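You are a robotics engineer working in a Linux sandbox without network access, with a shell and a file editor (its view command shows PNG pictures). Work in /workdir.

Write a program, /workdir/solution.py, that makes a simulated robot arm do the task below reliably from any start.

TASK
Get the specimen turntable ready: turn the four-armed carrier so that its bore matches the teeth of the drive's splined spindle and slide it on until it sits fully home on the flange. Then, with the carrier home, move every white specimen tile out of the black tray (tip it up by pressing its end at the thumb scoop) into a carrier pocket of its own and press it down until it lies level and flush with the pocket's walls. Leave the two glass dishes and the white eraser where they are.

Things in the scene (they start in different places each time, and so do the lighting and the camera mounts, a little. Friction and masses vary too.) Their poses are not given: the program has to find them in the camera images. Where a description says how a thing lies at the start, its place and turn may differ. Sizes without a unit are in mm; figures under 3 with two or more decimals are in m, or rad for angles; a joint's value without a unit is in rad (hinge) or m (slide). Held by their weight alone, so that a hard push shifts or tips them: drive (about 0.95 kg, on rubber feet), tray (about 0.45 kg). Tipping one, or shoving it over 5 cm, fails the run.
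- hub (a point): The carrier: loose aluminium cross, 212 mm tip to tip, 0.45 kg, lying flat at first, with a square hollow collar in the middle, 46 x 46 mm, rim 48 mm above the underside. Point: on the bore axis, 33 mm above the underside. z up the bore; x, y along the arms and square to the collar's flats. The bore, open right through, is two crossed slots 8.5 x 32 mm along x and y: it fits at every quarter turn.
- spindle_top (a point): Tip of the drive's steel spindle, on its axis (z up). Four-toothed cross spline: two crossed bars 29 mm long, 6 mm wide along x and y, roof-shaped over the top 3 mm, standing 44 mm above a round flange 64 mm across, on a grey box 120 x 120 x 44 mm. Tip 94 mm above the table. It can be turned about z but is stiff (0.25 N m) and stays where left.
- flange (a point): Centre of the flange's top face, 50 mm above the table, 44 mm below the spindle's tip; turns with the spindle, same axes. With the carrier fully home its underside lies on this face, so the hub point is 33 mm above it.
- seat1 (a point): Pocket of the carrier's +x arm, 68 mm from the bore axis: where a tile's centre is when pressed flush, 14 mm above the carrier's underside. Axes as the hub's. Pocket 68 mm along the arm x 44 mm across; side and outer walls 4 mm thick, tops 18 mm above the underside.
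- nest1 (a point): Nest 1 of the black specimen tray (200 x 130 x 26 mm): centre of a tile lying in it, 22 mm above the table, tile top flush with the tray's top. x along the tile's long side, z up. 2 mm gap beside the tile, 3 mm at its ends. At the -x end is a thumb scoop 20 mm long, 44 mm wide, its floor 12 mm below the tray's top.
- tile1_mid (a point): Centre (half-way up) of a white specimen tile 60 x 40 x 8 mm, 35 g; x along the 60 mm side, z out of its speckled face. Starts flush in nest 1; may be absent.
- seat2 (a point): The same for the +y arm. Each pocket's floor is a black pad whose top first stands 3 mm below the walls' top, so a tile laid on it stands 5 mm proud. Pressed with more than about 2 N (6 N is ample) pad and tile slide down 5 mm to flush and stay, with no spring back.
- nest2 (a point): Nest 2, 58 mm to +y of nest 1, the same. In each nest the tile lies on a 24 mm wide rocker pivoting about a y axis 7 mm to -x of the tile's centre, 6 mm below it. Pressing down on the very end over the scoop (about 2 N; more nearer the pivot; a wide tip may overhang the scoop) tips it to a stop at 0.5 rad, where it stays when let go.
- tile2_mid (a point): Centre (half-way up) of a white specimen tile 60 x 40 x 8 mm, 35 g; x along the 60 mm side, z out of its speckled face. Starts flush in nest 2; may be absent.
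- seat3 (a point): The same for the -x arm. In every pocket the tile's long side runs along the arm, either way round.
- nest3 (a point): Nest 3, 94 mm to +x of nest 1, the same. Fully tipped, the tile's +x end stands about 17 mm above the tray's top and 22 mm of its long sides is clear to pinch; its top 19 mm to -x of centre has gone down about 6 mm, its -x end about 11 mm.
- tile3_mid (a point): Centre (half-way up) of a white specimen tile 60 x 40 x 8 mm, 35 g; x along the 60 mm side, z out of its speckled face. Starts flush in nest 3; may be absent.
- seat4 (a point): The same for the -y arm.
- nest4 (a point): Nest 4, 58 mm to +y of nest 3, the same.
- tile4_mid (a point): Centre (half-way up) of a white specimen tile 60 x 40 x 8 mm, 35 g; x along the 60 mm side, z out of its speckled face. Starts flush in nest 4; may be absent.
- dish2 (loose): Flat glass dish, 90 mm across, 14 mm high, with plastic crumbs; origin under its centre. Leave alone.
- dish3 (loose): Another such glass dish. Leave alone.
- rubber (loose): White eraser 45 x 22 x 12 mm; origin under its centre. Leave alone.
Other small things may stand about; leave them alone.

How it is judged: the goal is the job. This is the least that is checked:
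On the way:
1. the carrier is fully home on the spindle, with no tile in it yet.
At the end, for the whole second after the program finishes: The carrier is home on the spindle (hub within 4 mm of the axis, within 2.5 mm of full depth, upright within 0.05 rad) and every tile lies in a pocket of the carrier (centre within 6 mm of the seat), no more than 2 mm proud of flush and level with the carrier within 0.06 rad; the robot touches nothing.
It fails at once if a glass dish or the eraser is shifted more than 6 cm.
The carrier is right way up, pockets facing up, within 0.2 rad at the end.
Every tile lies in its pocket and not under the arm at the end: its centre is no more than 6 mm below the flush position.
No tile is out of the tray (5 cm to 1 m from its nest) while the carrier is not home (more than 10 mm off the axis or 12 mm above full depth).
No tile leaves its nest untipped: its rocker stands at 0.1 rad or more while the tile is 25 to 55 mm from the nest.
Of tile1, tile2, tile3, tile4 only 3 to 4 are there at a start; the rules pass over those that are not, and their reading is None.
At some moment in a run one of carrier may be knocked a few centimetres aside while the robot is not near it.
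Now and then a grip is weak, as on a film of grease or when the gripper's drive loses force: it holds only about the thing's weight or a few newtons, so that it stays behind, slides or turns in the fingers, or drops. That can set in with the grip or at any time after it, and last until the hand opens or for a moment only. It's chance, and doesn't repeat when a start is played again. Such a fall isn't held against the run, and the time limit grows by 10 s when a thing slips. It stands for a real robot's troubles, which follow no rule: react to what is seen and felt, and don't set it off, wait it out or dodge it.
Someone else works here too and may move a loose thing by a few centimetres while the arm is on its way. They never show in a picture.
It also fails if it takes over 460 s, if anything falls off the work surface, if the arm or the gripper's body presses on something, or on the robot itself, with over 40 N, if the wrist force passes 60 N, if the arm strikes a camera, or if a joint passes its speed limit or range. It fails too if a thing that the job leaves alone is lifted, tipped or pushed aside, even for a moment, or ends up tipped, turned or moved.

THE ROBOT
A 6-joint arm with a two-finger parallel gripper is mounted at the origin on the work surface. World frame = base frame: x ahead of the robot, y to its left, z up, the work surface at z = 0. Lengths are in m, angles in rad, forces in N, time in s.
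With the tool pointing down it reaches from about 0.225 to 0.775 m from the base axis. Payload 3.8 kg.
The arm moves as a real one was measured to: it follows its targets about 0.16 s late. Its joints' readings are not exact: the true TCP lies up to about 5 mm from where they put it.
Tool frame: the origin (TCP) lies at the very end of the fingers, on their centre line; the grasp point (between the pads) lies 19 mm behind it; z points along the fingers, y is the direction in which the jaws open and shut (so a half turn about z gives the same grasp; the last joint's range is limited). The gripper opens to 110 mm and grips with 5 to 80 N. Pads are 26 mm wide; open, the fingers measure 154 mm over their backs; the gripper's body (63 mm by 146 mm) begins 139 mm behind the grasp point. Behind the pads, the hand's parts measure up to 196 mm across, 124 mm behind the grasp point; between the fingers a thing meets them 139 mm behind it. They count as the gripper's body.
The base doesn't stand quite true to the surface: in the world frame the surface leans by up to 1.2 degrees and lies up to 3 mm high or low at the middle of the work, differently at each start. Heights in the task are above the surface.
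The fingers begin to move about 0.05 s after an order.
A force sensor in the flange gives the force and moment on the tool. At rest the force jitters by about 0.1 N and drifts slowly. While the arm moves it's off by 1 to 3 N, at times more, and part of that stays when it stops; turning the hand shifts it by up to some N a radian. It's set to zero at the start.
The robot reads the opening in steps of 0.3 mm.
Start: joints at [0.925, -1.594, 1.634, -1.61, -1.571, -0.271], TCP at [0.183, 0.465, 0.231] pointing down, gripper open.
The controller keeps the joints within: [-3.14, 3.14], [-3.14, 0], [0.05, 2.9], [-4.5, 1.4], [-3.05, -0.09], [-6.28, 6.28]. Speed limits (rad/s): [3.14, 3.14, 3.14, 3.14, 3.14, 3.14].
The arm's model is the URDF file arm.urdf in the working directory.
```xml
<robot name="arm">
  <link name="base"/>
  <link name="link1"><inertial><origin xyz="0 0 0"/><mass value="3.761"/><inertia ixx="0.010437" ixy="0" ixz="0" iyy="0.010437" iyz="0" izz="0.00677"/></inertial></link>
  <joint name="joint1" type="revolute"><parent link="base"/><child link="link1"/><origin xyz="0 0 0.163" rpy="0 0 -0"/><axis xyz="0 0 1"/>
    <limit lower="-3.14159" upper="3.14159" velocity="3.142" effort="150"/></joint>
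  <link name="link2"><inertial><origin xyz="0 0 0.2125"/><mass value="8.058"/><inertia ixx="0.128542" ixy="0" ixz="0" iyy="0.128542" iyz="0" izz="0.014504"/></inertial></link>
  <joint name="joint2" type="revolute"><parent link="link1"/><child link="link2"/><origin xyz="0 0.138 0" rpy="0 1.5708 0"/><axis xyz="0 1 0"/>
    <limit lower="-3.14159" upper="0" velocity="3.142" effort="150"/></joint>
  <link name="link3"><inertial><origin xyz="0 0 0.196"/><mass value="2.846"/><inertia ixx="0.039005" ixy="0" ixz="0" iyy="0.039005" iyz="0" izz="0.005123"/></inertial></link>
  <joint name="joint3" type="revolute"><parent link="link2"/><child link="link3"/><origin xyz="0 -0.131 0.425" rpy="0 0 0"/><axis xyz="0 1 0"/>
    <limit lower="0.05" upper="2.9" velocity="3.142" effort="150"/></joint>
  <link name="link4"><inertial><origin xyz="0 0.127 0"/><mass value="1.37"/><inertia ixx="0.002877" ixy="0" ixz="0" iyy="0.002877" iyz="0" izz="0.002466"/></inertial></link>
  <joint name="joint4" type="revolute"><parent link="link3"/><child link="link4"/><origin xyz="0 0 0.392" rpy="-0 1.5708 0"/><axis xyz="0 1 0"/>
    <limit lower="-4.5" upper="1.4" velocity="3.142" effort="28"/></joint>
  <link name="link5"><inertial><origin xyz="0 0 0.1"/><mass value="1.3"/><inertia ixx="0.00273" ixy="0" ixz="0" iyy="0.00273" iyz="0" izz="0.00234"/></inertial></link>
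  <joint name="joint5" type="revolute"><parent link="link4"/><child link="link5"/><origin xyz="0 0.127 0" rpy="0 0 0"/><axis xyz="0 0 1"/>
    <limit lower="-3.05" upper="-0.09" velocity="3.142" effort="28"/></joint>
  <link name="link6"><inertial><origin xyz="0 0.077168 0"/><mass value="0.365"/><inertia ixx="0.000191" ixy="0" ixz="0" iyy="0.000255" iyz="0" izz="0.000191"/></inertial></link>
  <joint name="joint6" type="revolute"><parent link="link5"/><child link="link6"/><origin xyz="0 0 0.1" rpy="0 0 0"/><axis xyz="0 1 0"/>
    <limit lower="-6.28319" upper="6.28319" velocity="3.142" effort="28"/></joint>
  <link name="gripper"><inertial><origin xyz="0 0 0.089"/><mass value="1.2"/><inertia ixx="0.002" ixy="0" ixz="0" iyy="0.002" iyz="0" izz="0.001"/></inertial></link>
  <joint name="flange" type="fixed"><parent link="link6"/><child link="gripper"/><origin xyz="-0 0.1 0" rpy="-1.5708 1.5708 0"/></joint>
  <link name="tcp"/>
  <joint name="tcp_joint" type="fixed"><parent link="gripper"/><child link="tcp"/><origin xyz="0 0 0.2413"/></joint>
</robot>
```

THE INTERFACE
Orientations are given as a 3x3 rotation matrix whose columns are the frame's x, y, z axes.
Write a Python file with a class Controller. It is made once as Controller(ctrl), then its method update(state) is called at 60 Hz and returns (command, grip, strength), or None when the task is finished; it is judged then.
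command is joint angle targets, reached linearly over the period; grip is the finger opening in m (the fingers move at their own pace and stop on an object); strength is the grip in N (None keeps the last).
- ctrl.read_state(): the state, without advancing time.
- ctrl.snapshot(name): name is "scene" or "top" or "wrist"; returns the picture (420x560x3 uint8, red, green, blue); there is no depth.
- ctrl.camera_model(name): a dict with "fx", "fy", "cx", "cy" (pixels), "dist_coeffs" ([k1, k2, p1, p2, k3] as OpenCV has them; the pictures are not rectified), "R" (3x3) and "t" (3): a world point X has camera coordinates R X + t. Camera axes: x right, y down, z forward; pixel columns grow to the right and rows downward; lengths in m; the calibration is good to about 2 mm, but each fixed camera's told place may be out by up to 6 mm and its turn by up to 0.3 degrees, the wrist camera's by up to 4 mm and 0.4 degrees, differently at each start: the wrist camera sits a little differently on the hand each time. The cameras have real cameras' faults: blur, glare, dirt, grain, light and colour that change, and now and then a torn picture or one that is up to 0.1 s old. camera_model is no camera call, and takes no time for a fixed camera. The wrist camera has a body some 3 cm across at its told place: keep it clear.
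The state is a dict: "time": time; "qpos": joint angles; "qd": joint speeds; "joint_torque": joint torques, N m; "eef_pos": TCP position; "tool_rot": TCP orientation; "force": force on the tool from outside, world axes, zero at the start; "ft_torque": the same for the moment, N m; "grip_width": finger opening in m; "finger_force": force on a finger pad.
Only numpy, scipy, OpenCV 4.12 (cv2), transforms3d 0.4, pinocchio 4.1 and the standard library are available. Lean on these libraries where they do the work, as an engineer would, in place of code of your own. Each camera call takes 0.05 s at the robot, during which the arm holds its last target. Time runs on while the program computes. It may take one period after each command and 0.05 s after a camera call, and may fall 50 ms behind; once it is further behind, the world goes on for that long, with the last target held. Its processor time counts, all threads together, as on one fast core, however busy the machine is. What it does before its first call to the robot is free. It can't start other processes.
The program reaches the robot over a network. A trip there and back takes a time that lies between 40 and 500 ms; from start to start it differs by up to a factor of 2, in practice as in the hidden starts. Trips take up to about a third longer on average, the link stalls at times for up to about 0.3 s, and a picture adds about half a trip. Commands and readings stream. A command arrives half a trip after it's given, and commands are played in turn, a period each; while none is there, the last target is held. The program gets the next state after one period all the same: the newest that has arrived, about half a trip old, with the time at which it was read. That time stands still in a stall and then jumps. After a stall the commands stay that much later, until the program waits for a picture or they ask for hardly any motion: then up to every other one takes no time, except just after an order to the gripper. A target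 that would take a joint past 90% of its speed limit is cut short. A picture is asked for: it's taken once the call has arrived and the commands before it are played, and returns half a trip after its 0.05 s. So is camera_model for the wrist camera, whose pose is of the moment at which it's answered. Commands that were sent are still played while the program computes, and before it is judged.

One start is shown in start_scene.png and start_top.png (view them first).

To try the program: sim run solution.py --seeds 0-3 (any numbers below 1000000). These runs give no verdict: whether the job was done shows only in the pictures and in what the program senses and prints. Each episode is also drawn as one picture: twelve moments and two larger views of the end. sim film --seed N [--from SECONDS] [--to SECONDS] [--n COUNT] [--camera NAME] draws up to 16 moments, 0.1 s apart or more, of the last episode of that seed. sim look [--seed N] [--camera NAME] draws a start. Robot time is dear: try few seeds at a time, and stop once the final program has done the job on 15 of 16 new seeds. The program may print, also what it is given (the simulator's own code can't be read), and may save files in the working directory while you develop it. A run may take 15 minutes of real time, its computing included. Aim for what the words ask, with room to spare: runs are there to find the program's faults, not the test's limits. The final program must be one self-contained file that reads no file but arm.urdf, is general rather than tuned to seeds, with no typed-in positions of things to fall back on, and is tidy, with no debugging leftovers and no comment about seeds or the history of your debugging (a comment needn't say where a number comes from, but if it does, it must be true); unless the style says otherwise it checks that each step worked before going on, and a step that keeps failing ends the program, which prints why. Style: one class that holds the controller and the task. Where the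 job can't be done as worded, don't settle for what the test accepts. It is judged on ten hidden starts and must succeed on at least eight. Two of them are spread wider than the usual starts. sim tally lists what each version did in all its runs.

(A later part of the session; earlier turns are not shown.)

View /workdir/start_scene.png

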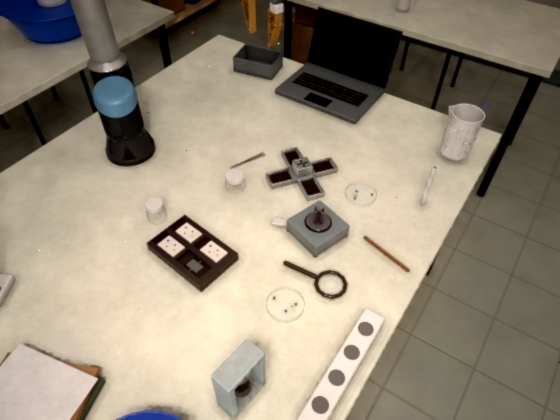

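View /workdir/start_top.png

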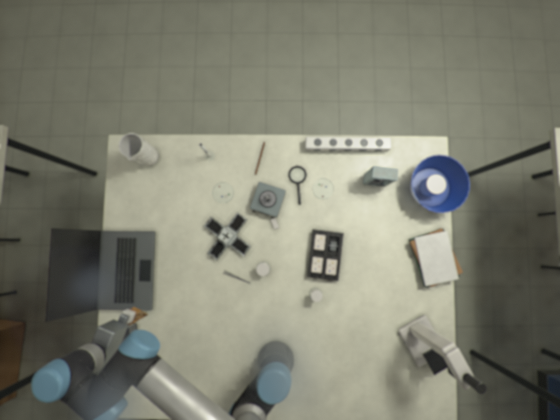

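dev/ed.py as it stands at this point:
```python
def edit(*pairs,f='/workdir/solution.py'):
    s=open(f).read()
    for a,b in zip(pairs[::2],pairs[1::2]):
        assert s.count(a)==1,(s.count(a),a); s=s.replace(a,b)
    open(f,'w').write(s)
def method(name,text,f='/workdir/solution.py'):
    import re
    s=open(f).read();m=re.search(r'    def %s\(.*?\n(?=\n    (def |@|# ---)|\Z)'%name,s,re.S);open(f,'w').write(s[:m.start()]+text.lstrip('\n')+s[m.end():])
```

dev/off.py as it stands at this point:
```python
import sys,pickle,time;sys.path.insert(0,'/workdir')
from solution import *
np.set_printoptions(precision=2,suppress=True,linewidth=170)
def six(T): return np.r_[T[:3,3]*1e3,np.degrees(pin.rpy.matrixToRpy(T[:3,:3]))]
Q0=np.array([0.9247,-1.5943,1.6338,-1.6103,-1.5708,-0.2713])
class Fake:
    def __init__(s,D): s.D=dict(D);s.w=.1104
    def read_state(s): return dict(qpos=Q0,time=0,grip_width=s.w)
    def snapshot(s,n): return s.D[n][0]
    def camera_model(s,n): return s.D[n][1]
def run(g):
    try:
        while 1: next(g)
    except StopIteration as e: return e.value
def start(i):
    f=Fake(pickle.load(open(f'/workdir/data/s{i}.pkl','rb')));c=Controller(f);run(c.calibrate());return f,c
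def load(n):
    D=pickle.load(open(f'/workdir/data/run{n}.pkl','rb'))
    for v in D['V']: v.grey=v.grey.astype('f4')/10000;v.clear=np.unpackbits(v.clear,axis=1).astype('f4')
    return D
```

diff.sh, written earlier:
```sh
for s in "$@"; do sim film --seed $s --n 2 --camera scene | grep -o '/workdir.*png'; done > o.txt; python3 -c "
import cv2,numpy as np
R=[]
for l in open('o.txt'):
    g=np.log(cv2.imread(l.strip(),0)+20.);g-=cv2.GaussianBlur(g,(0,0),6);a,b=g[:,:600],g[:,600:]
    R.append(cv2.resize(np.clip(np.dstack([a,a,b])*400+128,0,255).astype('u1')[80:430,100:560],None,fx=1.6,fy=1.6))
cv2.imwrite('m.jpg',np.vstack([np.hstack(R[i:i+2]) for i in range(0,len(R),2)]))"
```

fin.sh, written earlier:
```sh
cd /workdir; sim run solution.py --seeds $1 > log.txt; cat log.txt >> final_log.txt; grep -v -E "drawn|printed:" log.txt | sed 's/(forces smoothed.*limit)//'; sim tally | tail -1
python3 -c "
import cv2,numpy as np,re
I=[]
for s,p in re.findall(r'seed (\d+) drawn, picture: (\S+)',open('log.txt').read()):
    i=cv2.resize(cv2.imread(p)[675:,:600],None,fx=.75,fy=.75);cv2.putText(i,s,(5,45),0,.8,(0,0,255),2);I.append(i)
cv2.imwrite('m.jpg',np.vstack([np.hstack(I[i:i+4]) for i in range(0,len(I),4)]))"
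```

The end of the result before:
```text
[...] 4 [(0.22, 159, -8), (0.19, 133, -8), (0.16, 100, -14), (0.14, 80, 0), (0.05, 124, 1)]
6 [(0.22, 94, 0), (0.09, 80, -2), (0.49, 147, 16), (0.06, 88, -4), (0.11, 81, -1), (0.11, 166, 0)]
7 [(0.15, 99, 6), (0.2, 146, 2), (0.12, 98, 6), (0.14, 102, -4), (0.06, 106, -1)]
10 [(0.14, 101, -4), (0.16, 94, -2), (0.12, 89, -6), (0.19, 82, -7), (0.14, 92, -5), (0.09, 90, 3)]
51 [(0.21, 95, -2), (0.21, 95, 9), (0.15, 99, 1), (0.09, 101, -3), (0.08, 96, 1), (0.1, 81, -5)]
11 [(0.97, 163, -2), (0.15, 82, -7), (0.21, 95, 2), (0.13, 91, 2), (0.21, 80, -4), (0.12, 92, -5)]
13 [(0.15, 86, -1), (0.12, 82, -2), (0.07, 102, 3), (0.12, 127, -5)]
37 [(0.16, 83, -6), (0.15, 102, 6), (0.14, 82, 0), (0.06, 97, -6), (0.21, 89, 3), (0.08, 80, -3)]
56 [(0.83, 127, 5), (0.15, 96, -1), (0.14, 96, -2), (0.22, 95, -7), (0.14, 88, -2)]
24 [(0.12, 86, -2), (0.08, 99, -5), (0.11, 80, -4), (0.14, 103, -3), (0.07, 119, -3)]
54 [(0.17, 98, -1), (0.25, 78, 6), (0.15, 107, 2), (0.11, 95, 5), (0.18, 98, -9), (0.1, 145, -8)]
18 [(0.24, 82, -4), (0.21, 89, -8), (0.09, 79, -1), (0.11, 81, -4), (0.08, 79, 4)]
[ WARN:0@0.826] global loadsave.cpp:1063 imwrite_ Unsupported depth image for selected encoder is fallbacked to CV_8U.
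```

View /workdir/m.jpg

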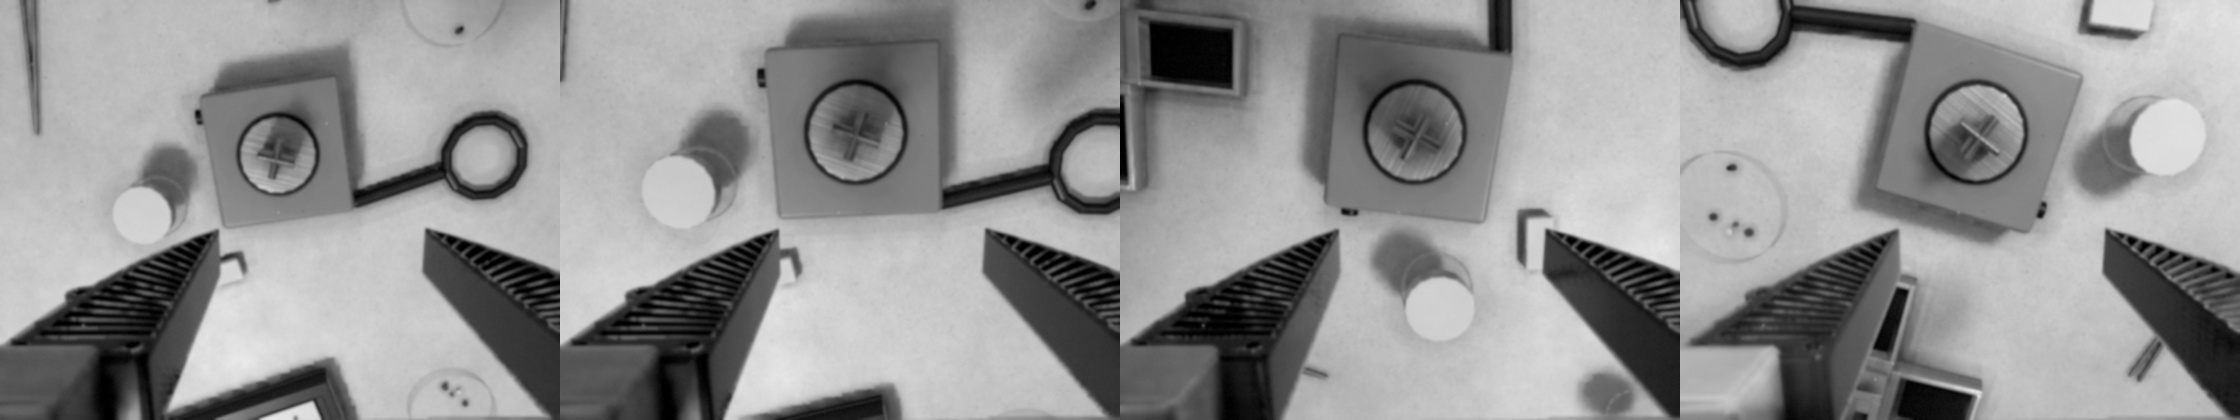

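```bash
cd /workdir; sed -n 420,720p solution.py; awk 'length>120' solution.py; wc -l solution.py; grep -n -i -E "seed|debug|pickle" solution.py
```

```text
            view = yield from self.look_at(self.tray, .12, yaw + turn, ahead=.055)
            found = self.search([view], edges, self.tray, .07, np.arange(-.5, .51, .05), 2 * MM)
            tray, quality = self.best_fit(edges, [view], [self.tray] + found, TOUCHED, [0])
            if quality > .35:
                self.tray = tray
            fits = [self.fit(TILE, [view], self.tray @ nest, EXPECTED, 8) for nest in NESTS]
            seen = {k: tile for k, (tile, quality) in enumerate(fits) if quality > .55}
            if len(seen) >= (len(self.waiting) if self.filled else 3):
                break
        # A tile that has been knocked askew stays on the list, to be searched for in its turn.
        self.waiting = {**self.waiting, **seen} if self.filled else seen
        if len(self.waiting) + len(self.filled) < 3:
            raise RuntimeError("fewer than three tiles are to be seen")

    def load_tile(self, tile):
        """Take one tile from wherever it is seen to be to the next stage, until it is flush."""
        edges, presses, self.surroundings = TILE, 0, []
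        for _ in range(10):
            try:
                nest = self.lying_in(tile, [self.tray @ N for N in NESTS], 3 * MM)
                seat = self.lying_in(tile, [self.carrier @ S for S in SEATS], 8 * MM)
                if seat is not None and presses < 2:
                    presses += 1
                    yield from self.press_tile(seat, 3. + 4. * presses)
                    return
                presses = 0
                yield from self.make_room(tile)
                if nest is not None:
                    tile = yield from self.tip_tile(tile, self.tray @ NESTS[nest])
                else:
                    yield from self.pick_tile(tile, edges)
                    tile = yield from self.place_tile(edges)
            except RuntimeError as reason:
                self.say(f"trying again: {reason}")
                tile, edges = yield from self.find_stray((yield from self.abandon()))
        raise RuntimeError("a tile could not be brought into a pocket")

    @staticmethod
    def lying_in(tile, places, height, tilt=.3):
        """The number of the nest or pocket that the tile lies in, or None."""
        for k, place in enumerate(places):
            d = inv(place) @ tile
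            if (np.all(abs(d[:2, 3]) < (5.5 * MM, 3 * MM)) and -8 * MM < d[2, 3] < height
                    and abs(wrap(heading(d), np.pi)) < .1 and lean(d) < tilt):
                return k
        return None

    def tip_tile(self, tile, nest):
        """Press the end over the scoop; returns where the tile should then stand."""
        d = inv(nest) @ tile
        flat = pose(d[0, 3], d[1, 3], 0, heading(d))
        spot = nest @ pose(d[0, 3] - 25.5 * MM, 0, TILE_TOP + 3 * MM, QUARTER)
        self.opening, self.strength = 0., 20.
        yield from self.travel(spot @ DOWN)
        yield from self.push(15 * MM, CREEP, 6.5)
        yield from self.wait(.2)
        yield from self.move(pose(z=.045) @ self.tool)
        return nest @ TIPPED @ flat

    def pick_tile(self, tile, edges):
        grasp, width = self.plan_pinch(tile)
        self.opening = width + 20 * MM
        yield from self.travel(grasp @ pose(z=-.025))
        tile, quality = self.fit(edges, [(yield from self.look())], tile, EXPECTED, 8)
        if quality < .5:
            raise RuntimeError("the tile does not lie as expected")
        grasp, width = self.plan_pinch(tile)
        self.opening = width + 10 * MM
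        yield from self.move(grasp @ pose(z=-.02))
        stop = yield from self.push(.02, 8 * MM, 5.)
        if stop is not None and stop > grasp[2, 3] + 4 * MM:
            raise RuntimeError("the fingers met something beside the tile")
        yield from self.grip(width, 10.)
        self.grasp = inv(self.tool) @ tile
        yield from self.move(pose(z=.03) @ self.tool, speed=.04)
        distance = apart(tile, self.carrier)
        if tile[2, 3] < self.carrier[2, 3] and distance < .11:      # out from under the arms
            yield from self.move(pose(*(tile - self.carrier)[:2, 3] * (.11 / distance - 1)) @ self.tool, speed=.04)
        yield from self.measure_held_tile(edges)

    def plan_pinch(self, tile):
        """The best pinch that keeps the fingers off what is around: deep, square on, near the middle."""
        outline = np.array([(u * x, side * y, -z) for u in np.linspace(-1, 1, 7) for side in (-1, 1) for x, y, z
                            in ((13, 1, 0), (13, 8, 0), (14, 14, 16), (16, 19, 35), (17, 25, 55), (17, 30, 80))]) * MM
        plans = []
        for turn, shift, depth, skew in product(
                range(4), (0, 8, 16, 20, 22, 24, 26), (6.5, 5, 3.5), (0, .1, .2, .5, .9)):
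            crosswise = turn % 2
            width = TILE_SIZE[1 - crosswise]
            grasp = tile @ pose(yaw=turn * QUARTER) @ pose(shift * MM, 0, TILE_TOP - depth * MM) @ DOWN
            uphill = np.sign(grasp[2, 0])
            grasp = grasp @ pitched(-uphill * skew, uphill * 6 * MM, 0)
            if lean(grasp) > .62 or (crosswise and shift > 16):
                continue
            fingers = apply(grasp, outline + np.sign(outline) * (0, width / 2, 0))
            clearance = (fingers[:, 2] - self.height_under(fingers, tile[2, 3] - TILE_TOP)).min() / MM
            if clearance < -10:
                continue
            swing = abs(wrap(heading(grasp) - heading(self.tool)))
            cost = 10 * max(0., 1 - clearance) - 2 * depth + .3 * shift + 8 * crosswise + 40 * skew + .3 * swing
            plans.append((cost + 40 * self.clutter(grasp, width), grasp, width))
        for _, grasp, width in sorted(plans, key=lambda plan: plan[0]):
            if self.reachable(grasp):
                return grasp, width
        raise RuntimeError("the fingers cannot get at the tile")

    def clutter(self, grasp, width):
        """How unlike bare table the fingers' landing places look, beside a tile that fell on the table."""
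        patch = np.array([[(x * MM, side * (width / 2 + y * MM), -4 * MM) for x in range(-14, 15, 4)]
                          for side in (-1, 1) for y in (5, 8, 11, 14)])
        return min((np.log(self.sample(view.grey, self.project(view, grasp, patch)) + .1).std()
                    for view in self.surroundings), default=0.)

    def height_under(self, points, lowest):
        """Height of the known things, or of the table, under each point near a thing seen down to `lowest`."""
        levels = np.array([self.tray[:3, 3], self.carrier[:3, 3] - (0, 0, FLANGE_TOP)])
        table = np.average(levels[:, 2], weights=1 / norm(levels - points[0], axis=1))
        height = np.full(len(points), lowest if abs(lowest - table) < 4 * MM else table)
        for frame, half_x, half_y, top in (
                (self.tray, .1, .065, TRAY_TOP), (self.drive, .06, .06, BOX_TOP),
                (self.carrier, .106, .026, WALL_TOP), (self.carrier, .026, .106, WALL_TOP),
                (self.carrier, .023, .023, COLLAR_TOP)):
            local = apply(inv(frame), points)
            over = (abs(local[:, 0]) < half_x + MM) & (abs(local[:, 1]) < half_y + MM)
            height[over] = np.maximum(height, points[:, 2] - local[:, 2] + top)[over]
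        return height

    def measure_held_tile(self, edges):
        """See how the tile sits in the fingers, where it can only slide and swing."""
        view = yield from self.look()
        self.check_held()
        freedom = (.003, .001, .001, .02, .1, .03)
        tile, quality = self.fit(edges, [view], self.tool @ self.grasp, freedom, 8)
        if quality < .7:
            swung = [self.search([view], edges, self.tool @ pitched(a, 0, -3 * MM) @ self.grasp, .015, [0], MM)[0]
                     for a in np.arange(-.3, 1.7, .15)]
            tile, quality = max([(tile, quality)] + [self.fit(edges, [view], T, freedom, 8) for T in swung],
                                key=lambda result: result[1])
        if quality > .4:
            self.grasp = inv(self.tool) @ tile
        return view

    def plan_laying(self, seats):
        """The farthest of the pockets that suits, and the tool pose that lays the held tile in it.

        The gripped end goes outward, clear of the collar.  A tile that droops is levelled by
        tilting the hand, as far as that goes, and put in low end first.
        """
        grasp = self.grasp
        if (grasp[2, 0] > 0) if abs(grasp[2, 0]) > .15 else (inv(grasp)[0, 3] < 0):
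            grasp = grasp @ pose(yaw=np.pi)
        droop = np.arctan2(-grasp[2, 0], -grasp[2, 2])
        seats = sorted(seats, key=lambda k: -norm((self.carrier @ SEATS[k])[:2, 3]))
        for tilt, seat in product(np.linspace(np.clip(droop - .15, 0, .8), 0, 5), seats):
            tile = self.carrier @ SEATS[seat] @ pose(z=PAD_TRAVEL) @ pitched(tilt - droop, -.027, -TILE_TOP)
            tool = tile @ inv(grasp)
            tips = apply(inv(self.carrier) @ tool, np.array([(-.013, 0, 0), (.013, 0, 0)]))
            tool = pose(z=max(0., WALL_TOP + .7 * MM - tips[:, 2].min())) @ tool
            if self.reachable(tool) and self.reachable(pose(z=.07) @ tool):
                return seat, tool
        raise RuntimeError("no free pocket is within reach")

    def place_tile(self, edges):
        """Lay the held tile in a free pocket; returns where it is then seen."""
        seat, tool = self.plan_laying(set(range(len(SEATS))) - self.filled)
        for height in (.06, .008):
            yield from self.travel(pose(z=height) @ tool, speed=.16)
            self.track_carrier((yield from self.measure_held_tile(edges)))
            seat, tool = self.plan_laying([seat])
        yield from self.move(pose(z=4 * MM) @ tool)
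        if (yield from self.push(4 * MM, CREEP, 2.5)) is not None:
            yield from self.move(pose(z=.5 * MM) @ self.tool)
        self.check_held()
        tile = self.carrier @ SEATS[seat] @ pose(z=PAD_TRAVEL)
        yield from self.release(self.held_width + 10 * MM)
        self.opening = OPEN
        view = yield from self.look()
        self.track_carrier(view)
        tile, quality = self.best_fit(edges, [view], [tile, tile @ pose(yaw=np.pi)], EXPECTED, [0])
        if quality < .5:
            raise RuntimeError("the tile did not settle in the pocket")
        return tile

    def track_carrier(self, view):
        """Follow the mounted carrier, which has a little play on its teeth."""
        carrier, quality = self.fit(CARRIER, [view], self.carrier, TOUCHED, 5)
        if quality < .4:
            found = self.search([view], POCKETS, self.carrier, .06, np.arange(-.5, .51, .05), 2 * MM)[0]
            carrier, quality = self.fit(CARRIER, [view], found, TOUCHED, 5)
        if quality > .35:
            self.carrier = carrier

    def press_tile(self, seat, force):
        flush = self.carrier @ SEATS[seat] @ pose(-4 * MM, 0, TILE_TOP)
        top = yield from self.touch(self.nearest_turn(flush, heading(self.tool), np.pi), force)
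        proud = top - flush[2, 3]
        if not -5 * MM < proud < 1.8 * MM:      # the carrier rocks a little under the finger
            raise RuntimeError(f"the tile stands {proud / MM:.1f} mm proud")
        self.filled.add(seat)
        self.say(f"tile in pocket {seat + 1}, {proud / MM:+.1f} mm from flush by touch")

    def inspect(self):
        """A last look at the loaded carrier; a tile that is not level and flush is dealt with again."""
        for _ in range(3):
            views = []
            for yaw in (0, QUARTER):
                diagonal = self.nearest_turn(self.carrier @ pose(yaw=QUARTER / 2), heading(self.tool) + yaw)
                views.append((yield from self.look_at(self.carrier, TRAVEL, heading(diagonal))))
            self.track_carrier(views[-1])
            for seat in sorted(self.filled):
                flush = self.carrier @ SEATS[seat]
                fits = [self.fit(edges, views, T, (.003, .003, .003, .03, .03, .05), 5)
                        for edges, T in ((TILE, flush), (TILE, flush @ pose(yaw=np.pi)), (TILE_BACK, flush))]
                if not any(quality > .45 and self.lying_in(tile, [flush], 2.5 * MM, .06) == 0
                           for tile, quality in fits):
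                    self.say(f"pocket {seat + 1} does not look right")
                    self.filled.remove(seat)
                    yield from self.load_tile(flush)
                    break
            else:
                return
        raise RuntimeError("the tiles feel flush but do not look it")

    def find_stray(self, last_seen):
        """Find a tile that has got away; returns its pose and the edges of the face that is up."""
        around = [last_seen @ pose(yaw=k * QUARTER + .8) @ pose(.12) for k in range(4)]
        places = [last_seen] * 3 + 2 * (around + [self.carrier, self.tray])
        for attempt, place in enumerate(places):
            distance = norm(place[:2, 3])
            if not .3 < distance < .79:
                continue
            yaw = bearing(place) + np.pi + (0, 2, -2)[attempt % 3] * (1 if distance < .68 else .6)
            view = yield from self.look_at(place, TRAVEL + .015 if distance < .68 else SCOUT, yaw)
            if apart(place, self.carrier) < .12:
                self.track_carrier(view)
            tile, edges = self.recognise_stray(view, place, thorough=attempt > 0)
            if tile is None:
                continue
            views = [view]
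            for _ in range(2):
                views.append((yield from self.look_at(tile, .13, heading(self.tool) + 1.5, ahead=0)))
            tile, quality = self.best_fit(edges, views, [tile], ANYHOW, (0, -.04, .04, -.08, .08))
            if quality > .58:
                tile, edges = self.face_up(tile, views)
                self.say("found the tile" + (", face down" if edges is TILE_BACK else ""))
                self.surroundings = views if tile[2, 3] < self.drive[2, 3] + .016 else []
                return tile, edges
        raise RuntimeError("a tile is lost")

    def face_up(self, tile, views):
        speckled, quality = self.best_fit(SPECKLES, views, [tile, tile @ pose(yaw=np.pi)], EXPECTED, [0])
        return (self.fit(TILE, views, speckled, ANYHOW, 3)[0], TILE) if quality > .55 else (tile, TILE_BACK)

    def recognise_stray(self, view, place, thorough):
        """A tile not yet accounted for, either face up: flat, tipped in a nest or, if thorough, leaning."""
        known = list(self.waiting.values()) + [self.carrier @ SEATS[k] for k in self.filled]
        rest = SimpleNamespace(**{**vars(view), "clear": view.clear.copy()})
        for T, outline in [(T, TILE_BACK) for T in known] + [(self.carrier, rectangle(72, 72, 18, True))]:
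            cv2.fillConvexPoly(rest.clear, self.project(view, T, outline[:, :3]).astype(np.int32), 0)

        def plausible(tile):
            height = tile[2, 3] - self.height_under(tile[None, :3, 3], tile[2, 3] - TILE_TOP)[0]
            face = self.sample(view.grey, self.project(view, tile, TILE_BACK[None, :, :3] * (.7, .7, 1)))
            return (tile[2, 3] > self.drive[2, 3] - .015 and height < .05 and np.percentile(face, 30) > .45
                    and apart(tile, self.carrier) > .035 and all(apart(tile, T) > 8 * MM for T in known))

        x, y = place[:2, 3]
        stages = [([pose(x, y, self.drive[2, 3] + z) for z in (.004, .028, .05, .07)], .18, 3)]
        if thorough:
            stages.append(([pose(x, y, self.drive[2, 3] + z, a, tilt) for z in (.02, .06) for tilt in (.5, .9)
                            for a in np.arange(8) * QUARTER / 2], .14, 1))
        tipped = [self.tray @ nest @ TIPPED for nest in NESTS]
        for (planes, radius, count), (edges, period, needed) in product(
                stages, ((TILE, 2 * np.pi, .64), (TILE_BACK, np.pi, .76))):
            turns = np.arange(0, period, .13)
            found = [T for P in planes for T in self.search([rest], edges, P, radius, turns, 1.6 * MM, count)]
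            fits = [self.fit(edges, [view], T, ANYHOW, 8) for T in tipped + found]
            for tile, quality in sorted(fits, key=lambda result: -result[1]):
                if quality > needed and plausible(tile):
                    return self.face_up(tile, [view])
        return None, None

    # ------------------------------------------------------------------ hand and arm

    def forward(self, q):
        pin.framesForwardKinematics(self.model, self.data, q)
        return self.data.oMf[self.tcp].homogeneous

    def inverse(self, goal, q):
        """Joint angles for a tool pose by Newton's method from q, or None."""
        for _ in range(40):
            error = pin.log6(inv(self.forward(q)) @ goal).vector
            if abs(error).max() < 1e-6:
                inside = (q > self.model.lowerPositionLimit) & (q < self.model.upperPositionLimit)
                return q if inside.all() else None
            step = np.linalg.lstsq(pin.computeFrameJacobian(self.model, self.data, q, self.tcp), error)[0]
            q = q + step / max(1., abs(step).max() / .3)
        return None

    def spin_to(self, goal):
        """The turn about the vertical that gets to the goal, and the last joint's angle there."""
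999 solution.py
```

```bash
cd /workdir/dev; python3 - <<'E'
from ed import *
method('track_carrier','''
    def track_carrier(self, view):
        """Follow the mounted carrier, which has play on its teeth and may have been knocked."""
        found = self.search([view], POCKETS, self.carrier, .05, np.arange(-.75, .76, .05), 2 * MM)
        carrier, quality = self.best_fit(CARRIER, [view], [self.carrier] + found, TOUCHED, [0])
        if quality > .35:
            self.carrier = carrier
''')
edit('"""Take one tile from wherever it is seen to be to the next stage, until it is flush."""','"""Tip, carry or press one tile, according to where it lies, until it is flush in a pocket."""',
'''    def face_up(self, tile, views):
''','''    def face_up(self, tile, views):
        """Tell by the speckles which way round a tile lies; returns its pose and the edges it shows."""
''')
E
cd ..; time bash dev/fin.sh 200-207
```

View /workdir/m.jpg

```text
seed 200: ran (247.44 s, 5.42 s of it while the program computed)
  peaks : {'wrist_N': 19.6, 'joint_speed': 0.65}
      74.5 s  carrier home, -0.7 mm from full depth by touch
     117.5 s  tile in pocket 4, -1.2 mm from flush by touch
     157.9 s  tile in pocket 1, -0.9 mm from flush by touch
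     197.8 s  tile in pocket 3, -1.4 mm from flush by touch
     240.0 s  tile in pocket 2, -0.7 mm from flush by touch
     245.8 s  done: carrier home, 4 tiles flush
seed 201: ran (244.25 s, 5.53 s of it while the program computed)
  peaks : {'wrist_N': 21.89, 'joint_speed': 0.65}; upsets: ['carrier knocked at 76.3 s']
      74.5 s  carrier home, -0.5 mm from full depth by touch
     115.0 s  tile in pocket 1, +0.2 mm from flush by touch
     155.1 s  tile in pocket 4, -0.5 mm from flush by touch
     197.4 s  tile in pocket 2, -0.8 mm from flush by touch
     236.8 s  tile in pocket 3, +0.2 mm from flush by touch
     242.6 s  done: carrier home, 4 tiles flush
seed 202: ran (237.33 s, 6.04 s of it while the program computed)
  peaks : {'wrist_N': 15.47, 'joint_speed': 0.65}; upsets: ['carrier knocked at 22.6 s']
      71.4 s  carrier home, -0.6 mm from full depth by touch
     111.8 s  tile in pocket 4, -1.2 mm from flush by touch
     150.3 s  tile in pocket 1, -0.6 mm from flush by touch
     189.9 s  tile in pocket 3, -0.1 mm from flush by touch
     230.4 s  tile in pocket 2, -0.3 mm from flush by touch
     235.7 s  done: carrier home, 4 tiles flush
seed 203: ran (204.78 s, 5.3 s of it while the program computed)
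  peaks : {'wrist_N': 16.0, 'joint_speed': 0.64}; upsets: ['carrier knocked at 27.3 s', 'carrier was moved 23 mm at 35.6 s']
      73.6 s  carrier home, -0.4 mm from full depth by touch
     111.9 s  tile in pocket 3, -0.4 mm from flush by touch
     153.5 s  tile in pocket 4, -1.4 mm from flush by touch
     192.7 s  tile in pocket 2, +0.4 mm from flush by touch
     203.2 s  done: carrier home, 3 tiles flush
seed 204: ran (232.95 s, 5.45 s of it while the program computed)
  peaks : {'wrist_N': 13.74, 'joint_speed': 0.65}; upsets: ['carrier knocked at 72.9 s']
      71.2 s  carrier home, -1.2 mm from full depth by touch
     110.1 s  tile in pocket 1, -0.6 mm from flush by touch
     148.3 s  tile in pocket 4, -1.3 mm from flush by touch
     188.3 s  tile in pocket 2, -0.2 mm from flush by touch
     226.0 s  tile in pocket 3, -0.5 mm from flush by touch
     231.3 s  done: carrier home, 4 tiles flush
seed 205: ran (215.01 s, 5.28 s of it while the program computed)
  peaks : {'wrist_N': 20.8, 'joint_speed': 0.66}; upsets: ['carrier was moved 21 mm at 36.8 s', 'carrier knocked at 78.6 s']
      76.6 s  carrier home, -0.8 mm from full depth by touch
     119.1 s  tile in pocket 2, -0.2 mm from flush by touch
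     161.2 s  tile in pocket 3, -0.3 mm from flush by touch
     203.0 s  tile in pocket 1, -0.5 mm from flush by touch
     213.4 s  done: carrier home, 3 tiles flush
seed 206: ran (251.57 s, 5.64 s of it while the program computed)
  peaks : {'wrist_N': 18.27, 'joint_speed': 0.66}; upsets: ['carrier was moved 22 mm at 31.3 s', 'carrier knocked at 77.9 s']
      76.0 s  carrier home, -1.5 mm from full depth by touch
     117.3 s  tile in pocket 4, -0.4 mm from flush by touch
     159.6 s  tile in pocket 3, +0.4 mm from flush by touch
     202.1 s  tile in pocket 1, -0.8 mm from flush by touch
     243.9 s  tile in pocket 2, -0.3 mm from flush by touch
     249.9 s  done: carrier home, 4 tiles flush
seed 207: ran (243.67 s, 5.72 s of it while the program computed)
  peaks : {'wrist_N': 17.4, 'joint_speed': 0.65}; upsets: ['carrier knocked at 8.8 s', 'carrier was moved 16 mm at 26.1 s']
      78.4 s  carrier home, -0.5 mm from full depth by touch
     118.0 s  tile in pocket 1, -1.2 mm from flush by touch
     156.9 s  tile in pocket 4, -0.9 mm from flush by touch
     197.8 s  tile in pocket 2, -0.2 mm from flush by touch
     236.5 s  tile in pocket 3, +0.2 mm from flush by touch
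     242.0 s  done: carrier home, 4 tiles flush
8 run
version 13, solution.py as it stands: 8 runs, on seeds 200-207; peak wrist force 22 N, highest fall 0 mm, largest shift of a thing to be left alone 8 mm

real	7m42.612s
user	0m0.653s
sys	0m0.038s
```

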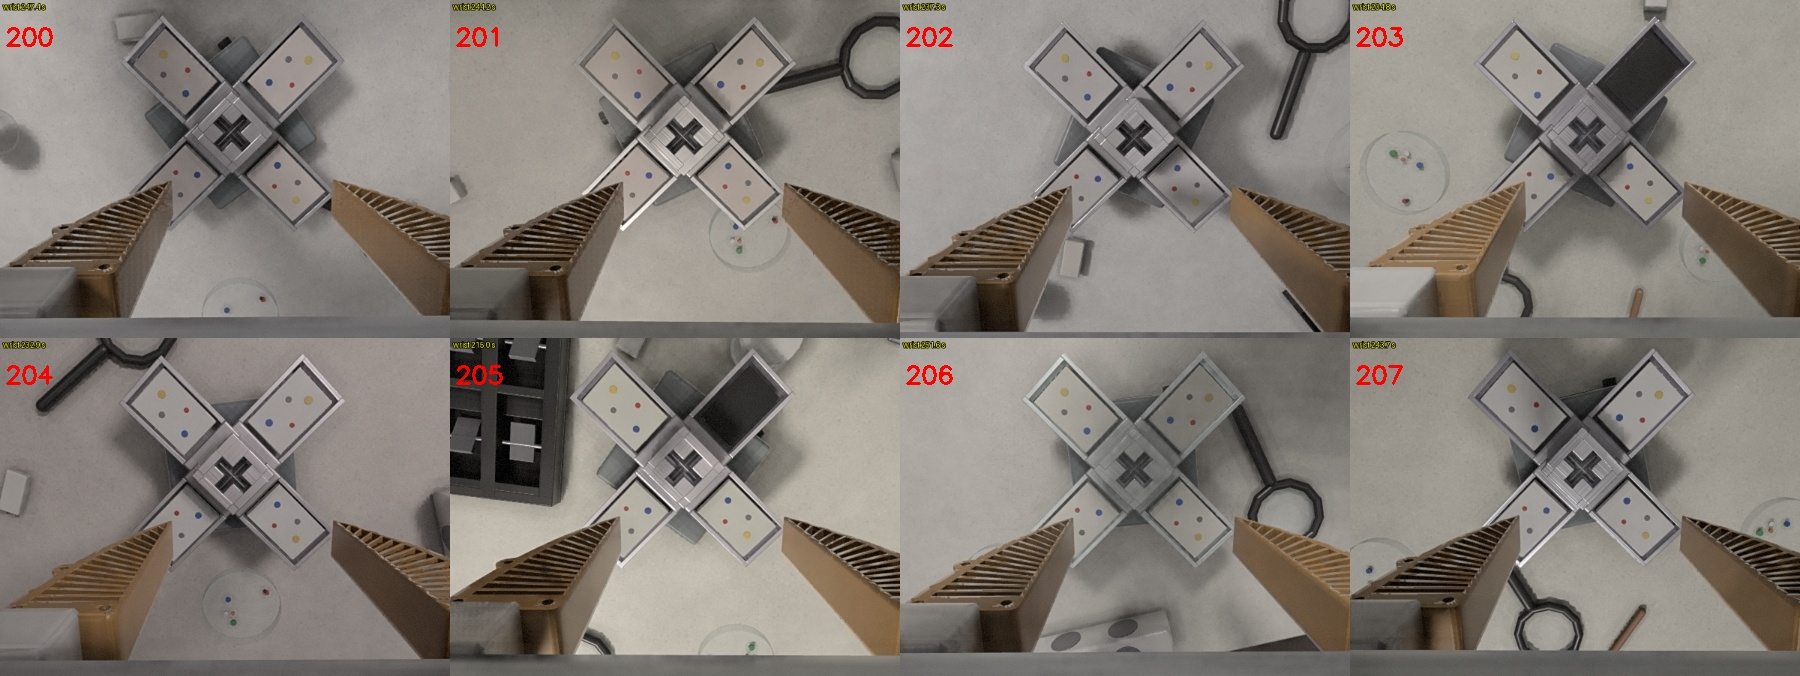

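```bash
cd /workdir; bash dev/fin.sh 208-215; cp m.jpg a.jpg; sed -i 's/\[110:380,130:470\],None,fx=1.45,fy=1.45/[100:400,90:480],None,fx=1.2,fy=1.2/' dev/diff.sh; bash dev/diff.sh $(seq 200 215)
```

View /workdir/a.jpg

View /workdir/m.jpg

```text
seed 208: ran (232.91 s, 5.38 s of it while the program computed)
  peaks : {'wrist_N': 17.83, 'joint_speed': 0.65}; upsets: ['carrier knocked at 71.5 s']
      69.8 s  carrier home, -0.8 mm from full depth by touch
     110.6 s  tile in pocket 1, -1.1 mm from flush by touch
     148.2 s  tile in pocket 4, -1.2 mm from flush by touch
     188.2 s  tile in pocket 2, -0.2 mm from flush by touch
     226.0 s  tile in pocket 3, -0.2 mm from flush by touch
     231.3 s  done: carrier home, 4 tiles flush
seed 209: ran (241.01 s, 5.53 s of it while the program computed)
  peaks : {'wrist_N': 17.59, 'joint_speed': 0.65}
      71.6 s  carrier home, -0.1 mm from full depth by touch
     113.9 s  tile in pocket 4, -0.8 mm from flush by touch
     153.3 s  tile in pocket 3, -1.6 mm from flush by touch
     195.7 s  tile in pocket 1, -1.2 mm from flush by touch
     234.3 s  tile in pocket 2, -0.6 mm from flush by touch
     239.4 s  done: carrier home, 4 tiles flush
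seed 210: ran (204.97 s, 5.32 s of it while the program computed)
  peaks : {'wrist_N': 19.06, 'joint_speed': 0.66}; upsets: ['carrier knocked at 21.9 s', 'carrier was moved 23 mm at 36.0 s']
      74.2 s  carrier home, -0.2 mm from full depth by touch
     113.0 s  tile in pocket 4, -1.1 mm from flush by touch
     154.3 s  tile in pocket 1, +0.2 mm from flush by touch
     193.3 s  tile in pocket 3, -0.1 mm from flush by touch
     203.4 s  done: carrier home, 3 tiles flush
seed 211: ran (192.54 s, 5.14 s of it while the program computed)
  peaks : {'wrist_N': 22.53, 'joint_speed': 0.72}; upsets: ['carrier knocked at 21.6 s', 'carrier was moved 22 mm at 31.6 s']
      68.3 s  carrier home, -0.4 mm from full depth by touch
     106.8 s  tile in pocket 3, -0.7 mm from flush by touch
     143.7 s  tile in pocket 4, -1.3 mm from flush by touch
     182.3 s  tile in pocket 2, -0.2 mm from flush by touch
     190.9 s  done: carrier home, 3 tiles flush
seed 212: ran (249.57 s, 5.44 s of it while the program computed)
  peaks : {'wrist_N': 20.36, 'joint_speed': 0.73}
      72.2 s  carrier home, -0.6 mm from full depth by touch
     114.4 s  tile in pocket 3, -1.6 mm from flush by touch
     158.3 s  tile in pocket 4, -1.1 mm from flush by touch
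     200.0 s  tile in pocket 2, -0.1 mm from flush by touch
     242.3 s  tile in pocket 1, -0.3 mm from flush by touch
     247.9 s  done: carrier home, 4 tiles flush
seed 213: ran (245.47 s, 5.74 s of it while the program computed)
  peaks : {'wrist_N': 14.09, 'joint_speed': 0.65}
      76.5 s  carrier home, -2.1 mm from full depth by touch
     118.5 s  tile in pocket 3, -1.7 mm from flush by touch
     157.3 s  tile in pocket 4, -1.3 mm from flush by touch
     197.5 s  tile in pocket 2, -0.7 mm from flush by touch
     238.5 s  tile in pocket 1, -1.3 mm from flush by touch
     243.8 s  done: carrier home, 4 tiles flush
seed 214: ran (200.51 s, 5.1 s of it while the program computed)
  peaks : {'wrist_N': 18.02, 'joint_speed': 0.7}; upsets: ['carrier knocked at 23.5 s', 'carrier was moved 24 mm at 31.9 s']
      70.6 s  carrier home, -0.4 mm from full depth by touch
     109.1 s  tile in pocket 1, -0.6 mm from flush by touch
     148.4 s  tile in pocket 4, -0.6 mm from flush by touch
     188.5 s  tile in pocket 2, -1.0 mm from flush by touch
     198.9 s  done: carrier home, 3 tiles flush
seed 215: ran (208.92 s, 5.15 s of it while the program computed)
  peaks : {'wrist_N': 24.49, 'joint_speed': 0.7}; upsets: ['carrier was moved 25 mm at 35.0 s', 'carrier knocked at 74.9 s']
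      73.0 s  carrier home, -0.3 mm from full depth by touch
     112.6 s  tile in pocket 4, +0.1 mm from flush by touch
     153.4 s  tile in pocket 3, -0.1 mm from flush by touch
     195.6 s  tile in pocket 1, +0.0 mm from flush by touch
     207.3 s  done: carrier home, 3 tiles flush
8 run
version 13, solution.py as it stands: 16 runs, on seeds 200-215; peak wrist force 24 N, highest fall 1 mm, largest shift of a thing to be left alone 8 mm
```

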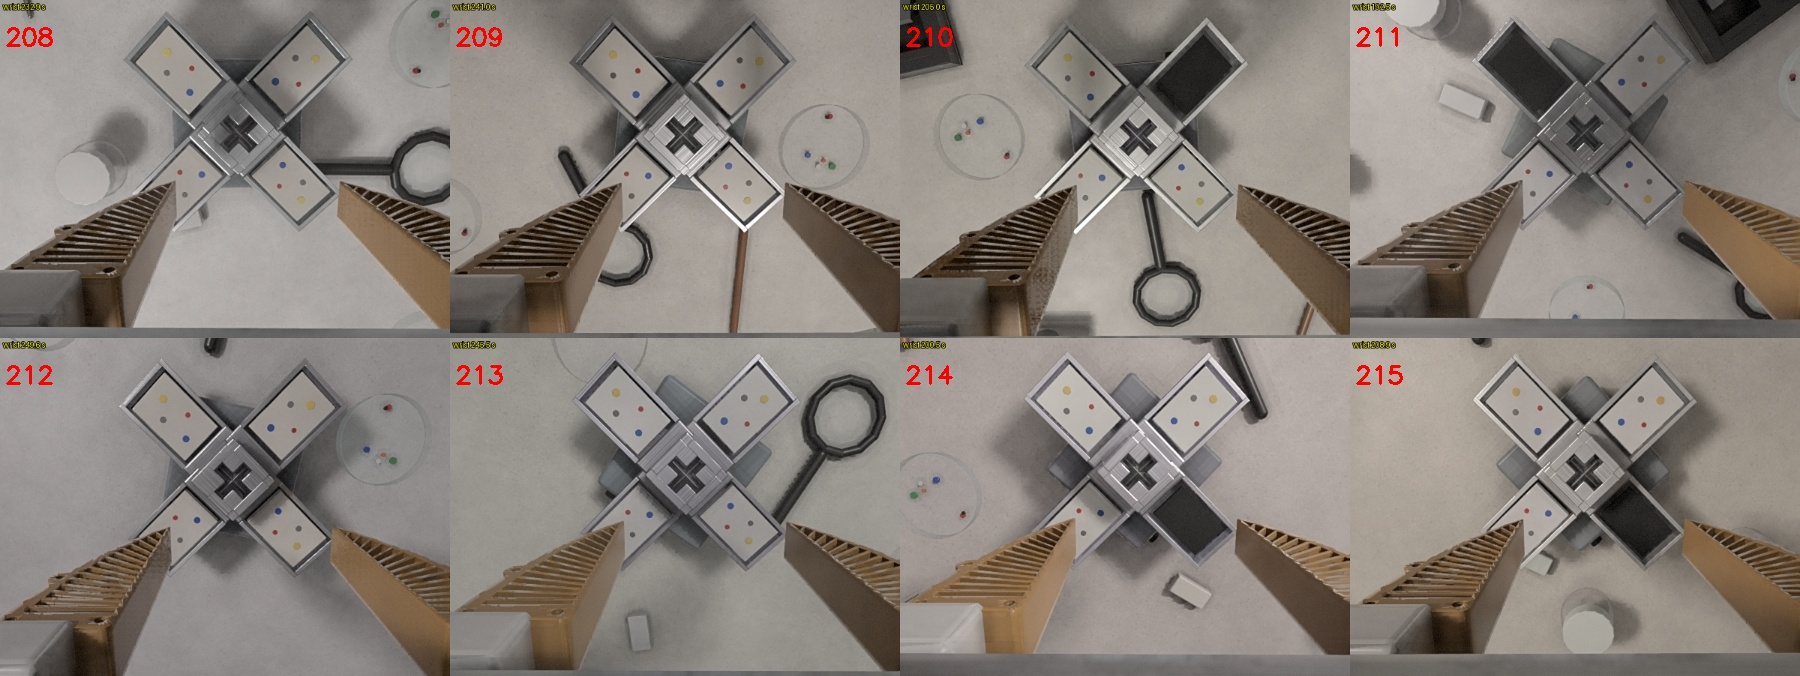

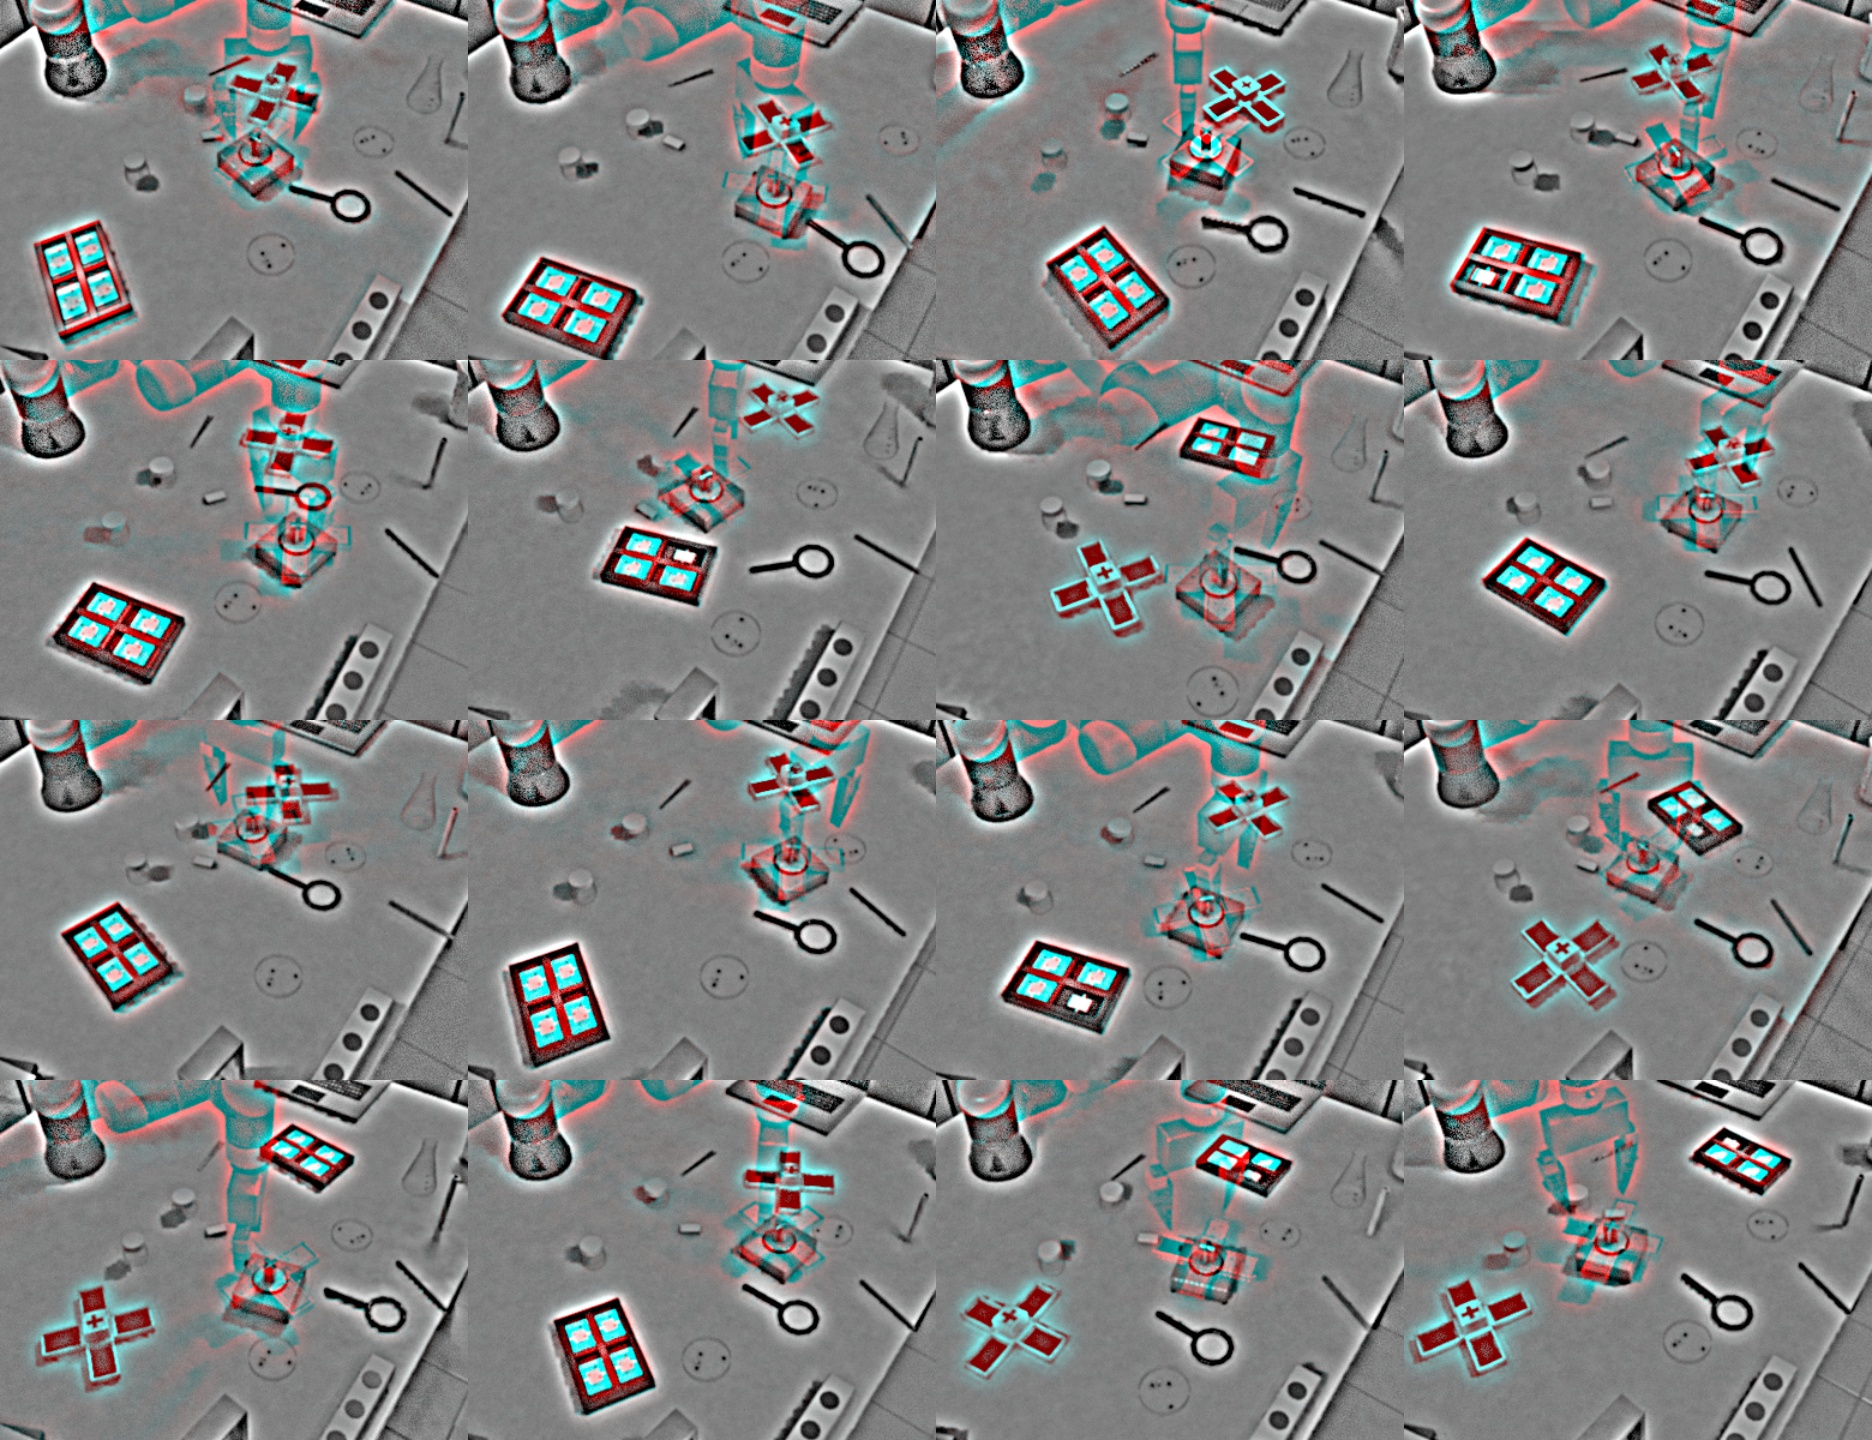

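```bash
cd /workdir; cat > dev/a11.py <<'E'
from off import *
for s,ts,fill,wait in((12,(142,147.5,150.9),{2},(2,3)),(3,(87.7,91.5,94.1),set(),(2,3)),(3,(110.1,114.1,116.7),set(),(2,3)),(24,(205.4,209.7,212.4),{0},(2,3)),(54,(152.1,190.8,193.4),{3},(2,)),(2,(181.2,181.2,185.6,188.3),{3},(2,3))):
    f,c=start(0);D=load(s)
    for k in('tray','drive','carrier','mount'):setattr(c,k,D['S'][k])
    c.filled=fill;c.waiting={k:c.tray@NESTS[k] for k in wait}
    V=[min(D['V'],key=lambda v:abs(v.t-t)) for t in ts];it=iter(V)
    def look(hide_fingers=True):
        yield
        return next(it)
    c.look=look
    try:
        T,E=run(c.find_stray(pose(*(V[0].tool@pose(-.04,.012))[:2,3])));print(s,six(T));g,w=c.plan_pinch(T);c.grasp=inv(g)@T;print('   pinch',six(inv(T)@g@DOWN),w,'seat',c.plan_laying({0,1,2,3}-fill)[0])
    except RuntimeError as e: print(s,'  ',e)
E
python3 dev/a11.py; sim tally | tail -1
```

```text
   0.0 s  found the tile
12 [ 390.76 -405.12   28.97   -1.58  -30.17   11.04]
   pinch [24.  -0.  -2.5  0.  -0.   0. ] 0.04 seat 3
   0.0 s  found the tile
3 [604.85 -22.98   3.47   3.55  -0.5  -85.93]
   pinch [ 0.   8.  -2.5  0.  -0.  90. ] 0.06 seat 3
   0.0 s  found the tile
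3 [ 674.37  -72.8     5.9     0.48    0.83 -131.6 ]
   pinch [  0.    0.   -2.5   0.    0.  180. ] 0.04 seat 3
   0.0 s  found the tile, face down
24 [520.71 153.69   7.35  -0.79   0.34 142.58]
   pinch [  0.   -0.   -2.5   0.   -0.  180. ] 0.04 seat 3
   0.0 s  found the tile, face down
54 [507.18 210.6    7.26   1.55   0.98  -1.18]
   pinch [ 0. -0. -1.  0. -0. 90.] 0.06 seat 2
   0.0 s  found the tile
2 [542.2   52.77  89.17  18.69 -34.87  51.29]
   pinch [ 0.03  0.   -1.9   0.    5.73  0.  ] 0.04 seat 0
version 13, solution.py as it stands: 16 runs, on seeds 200-215; peak wrist force 24 N, highest fall 1 mm, largest shift of a thing to be left alone 8 mm
```

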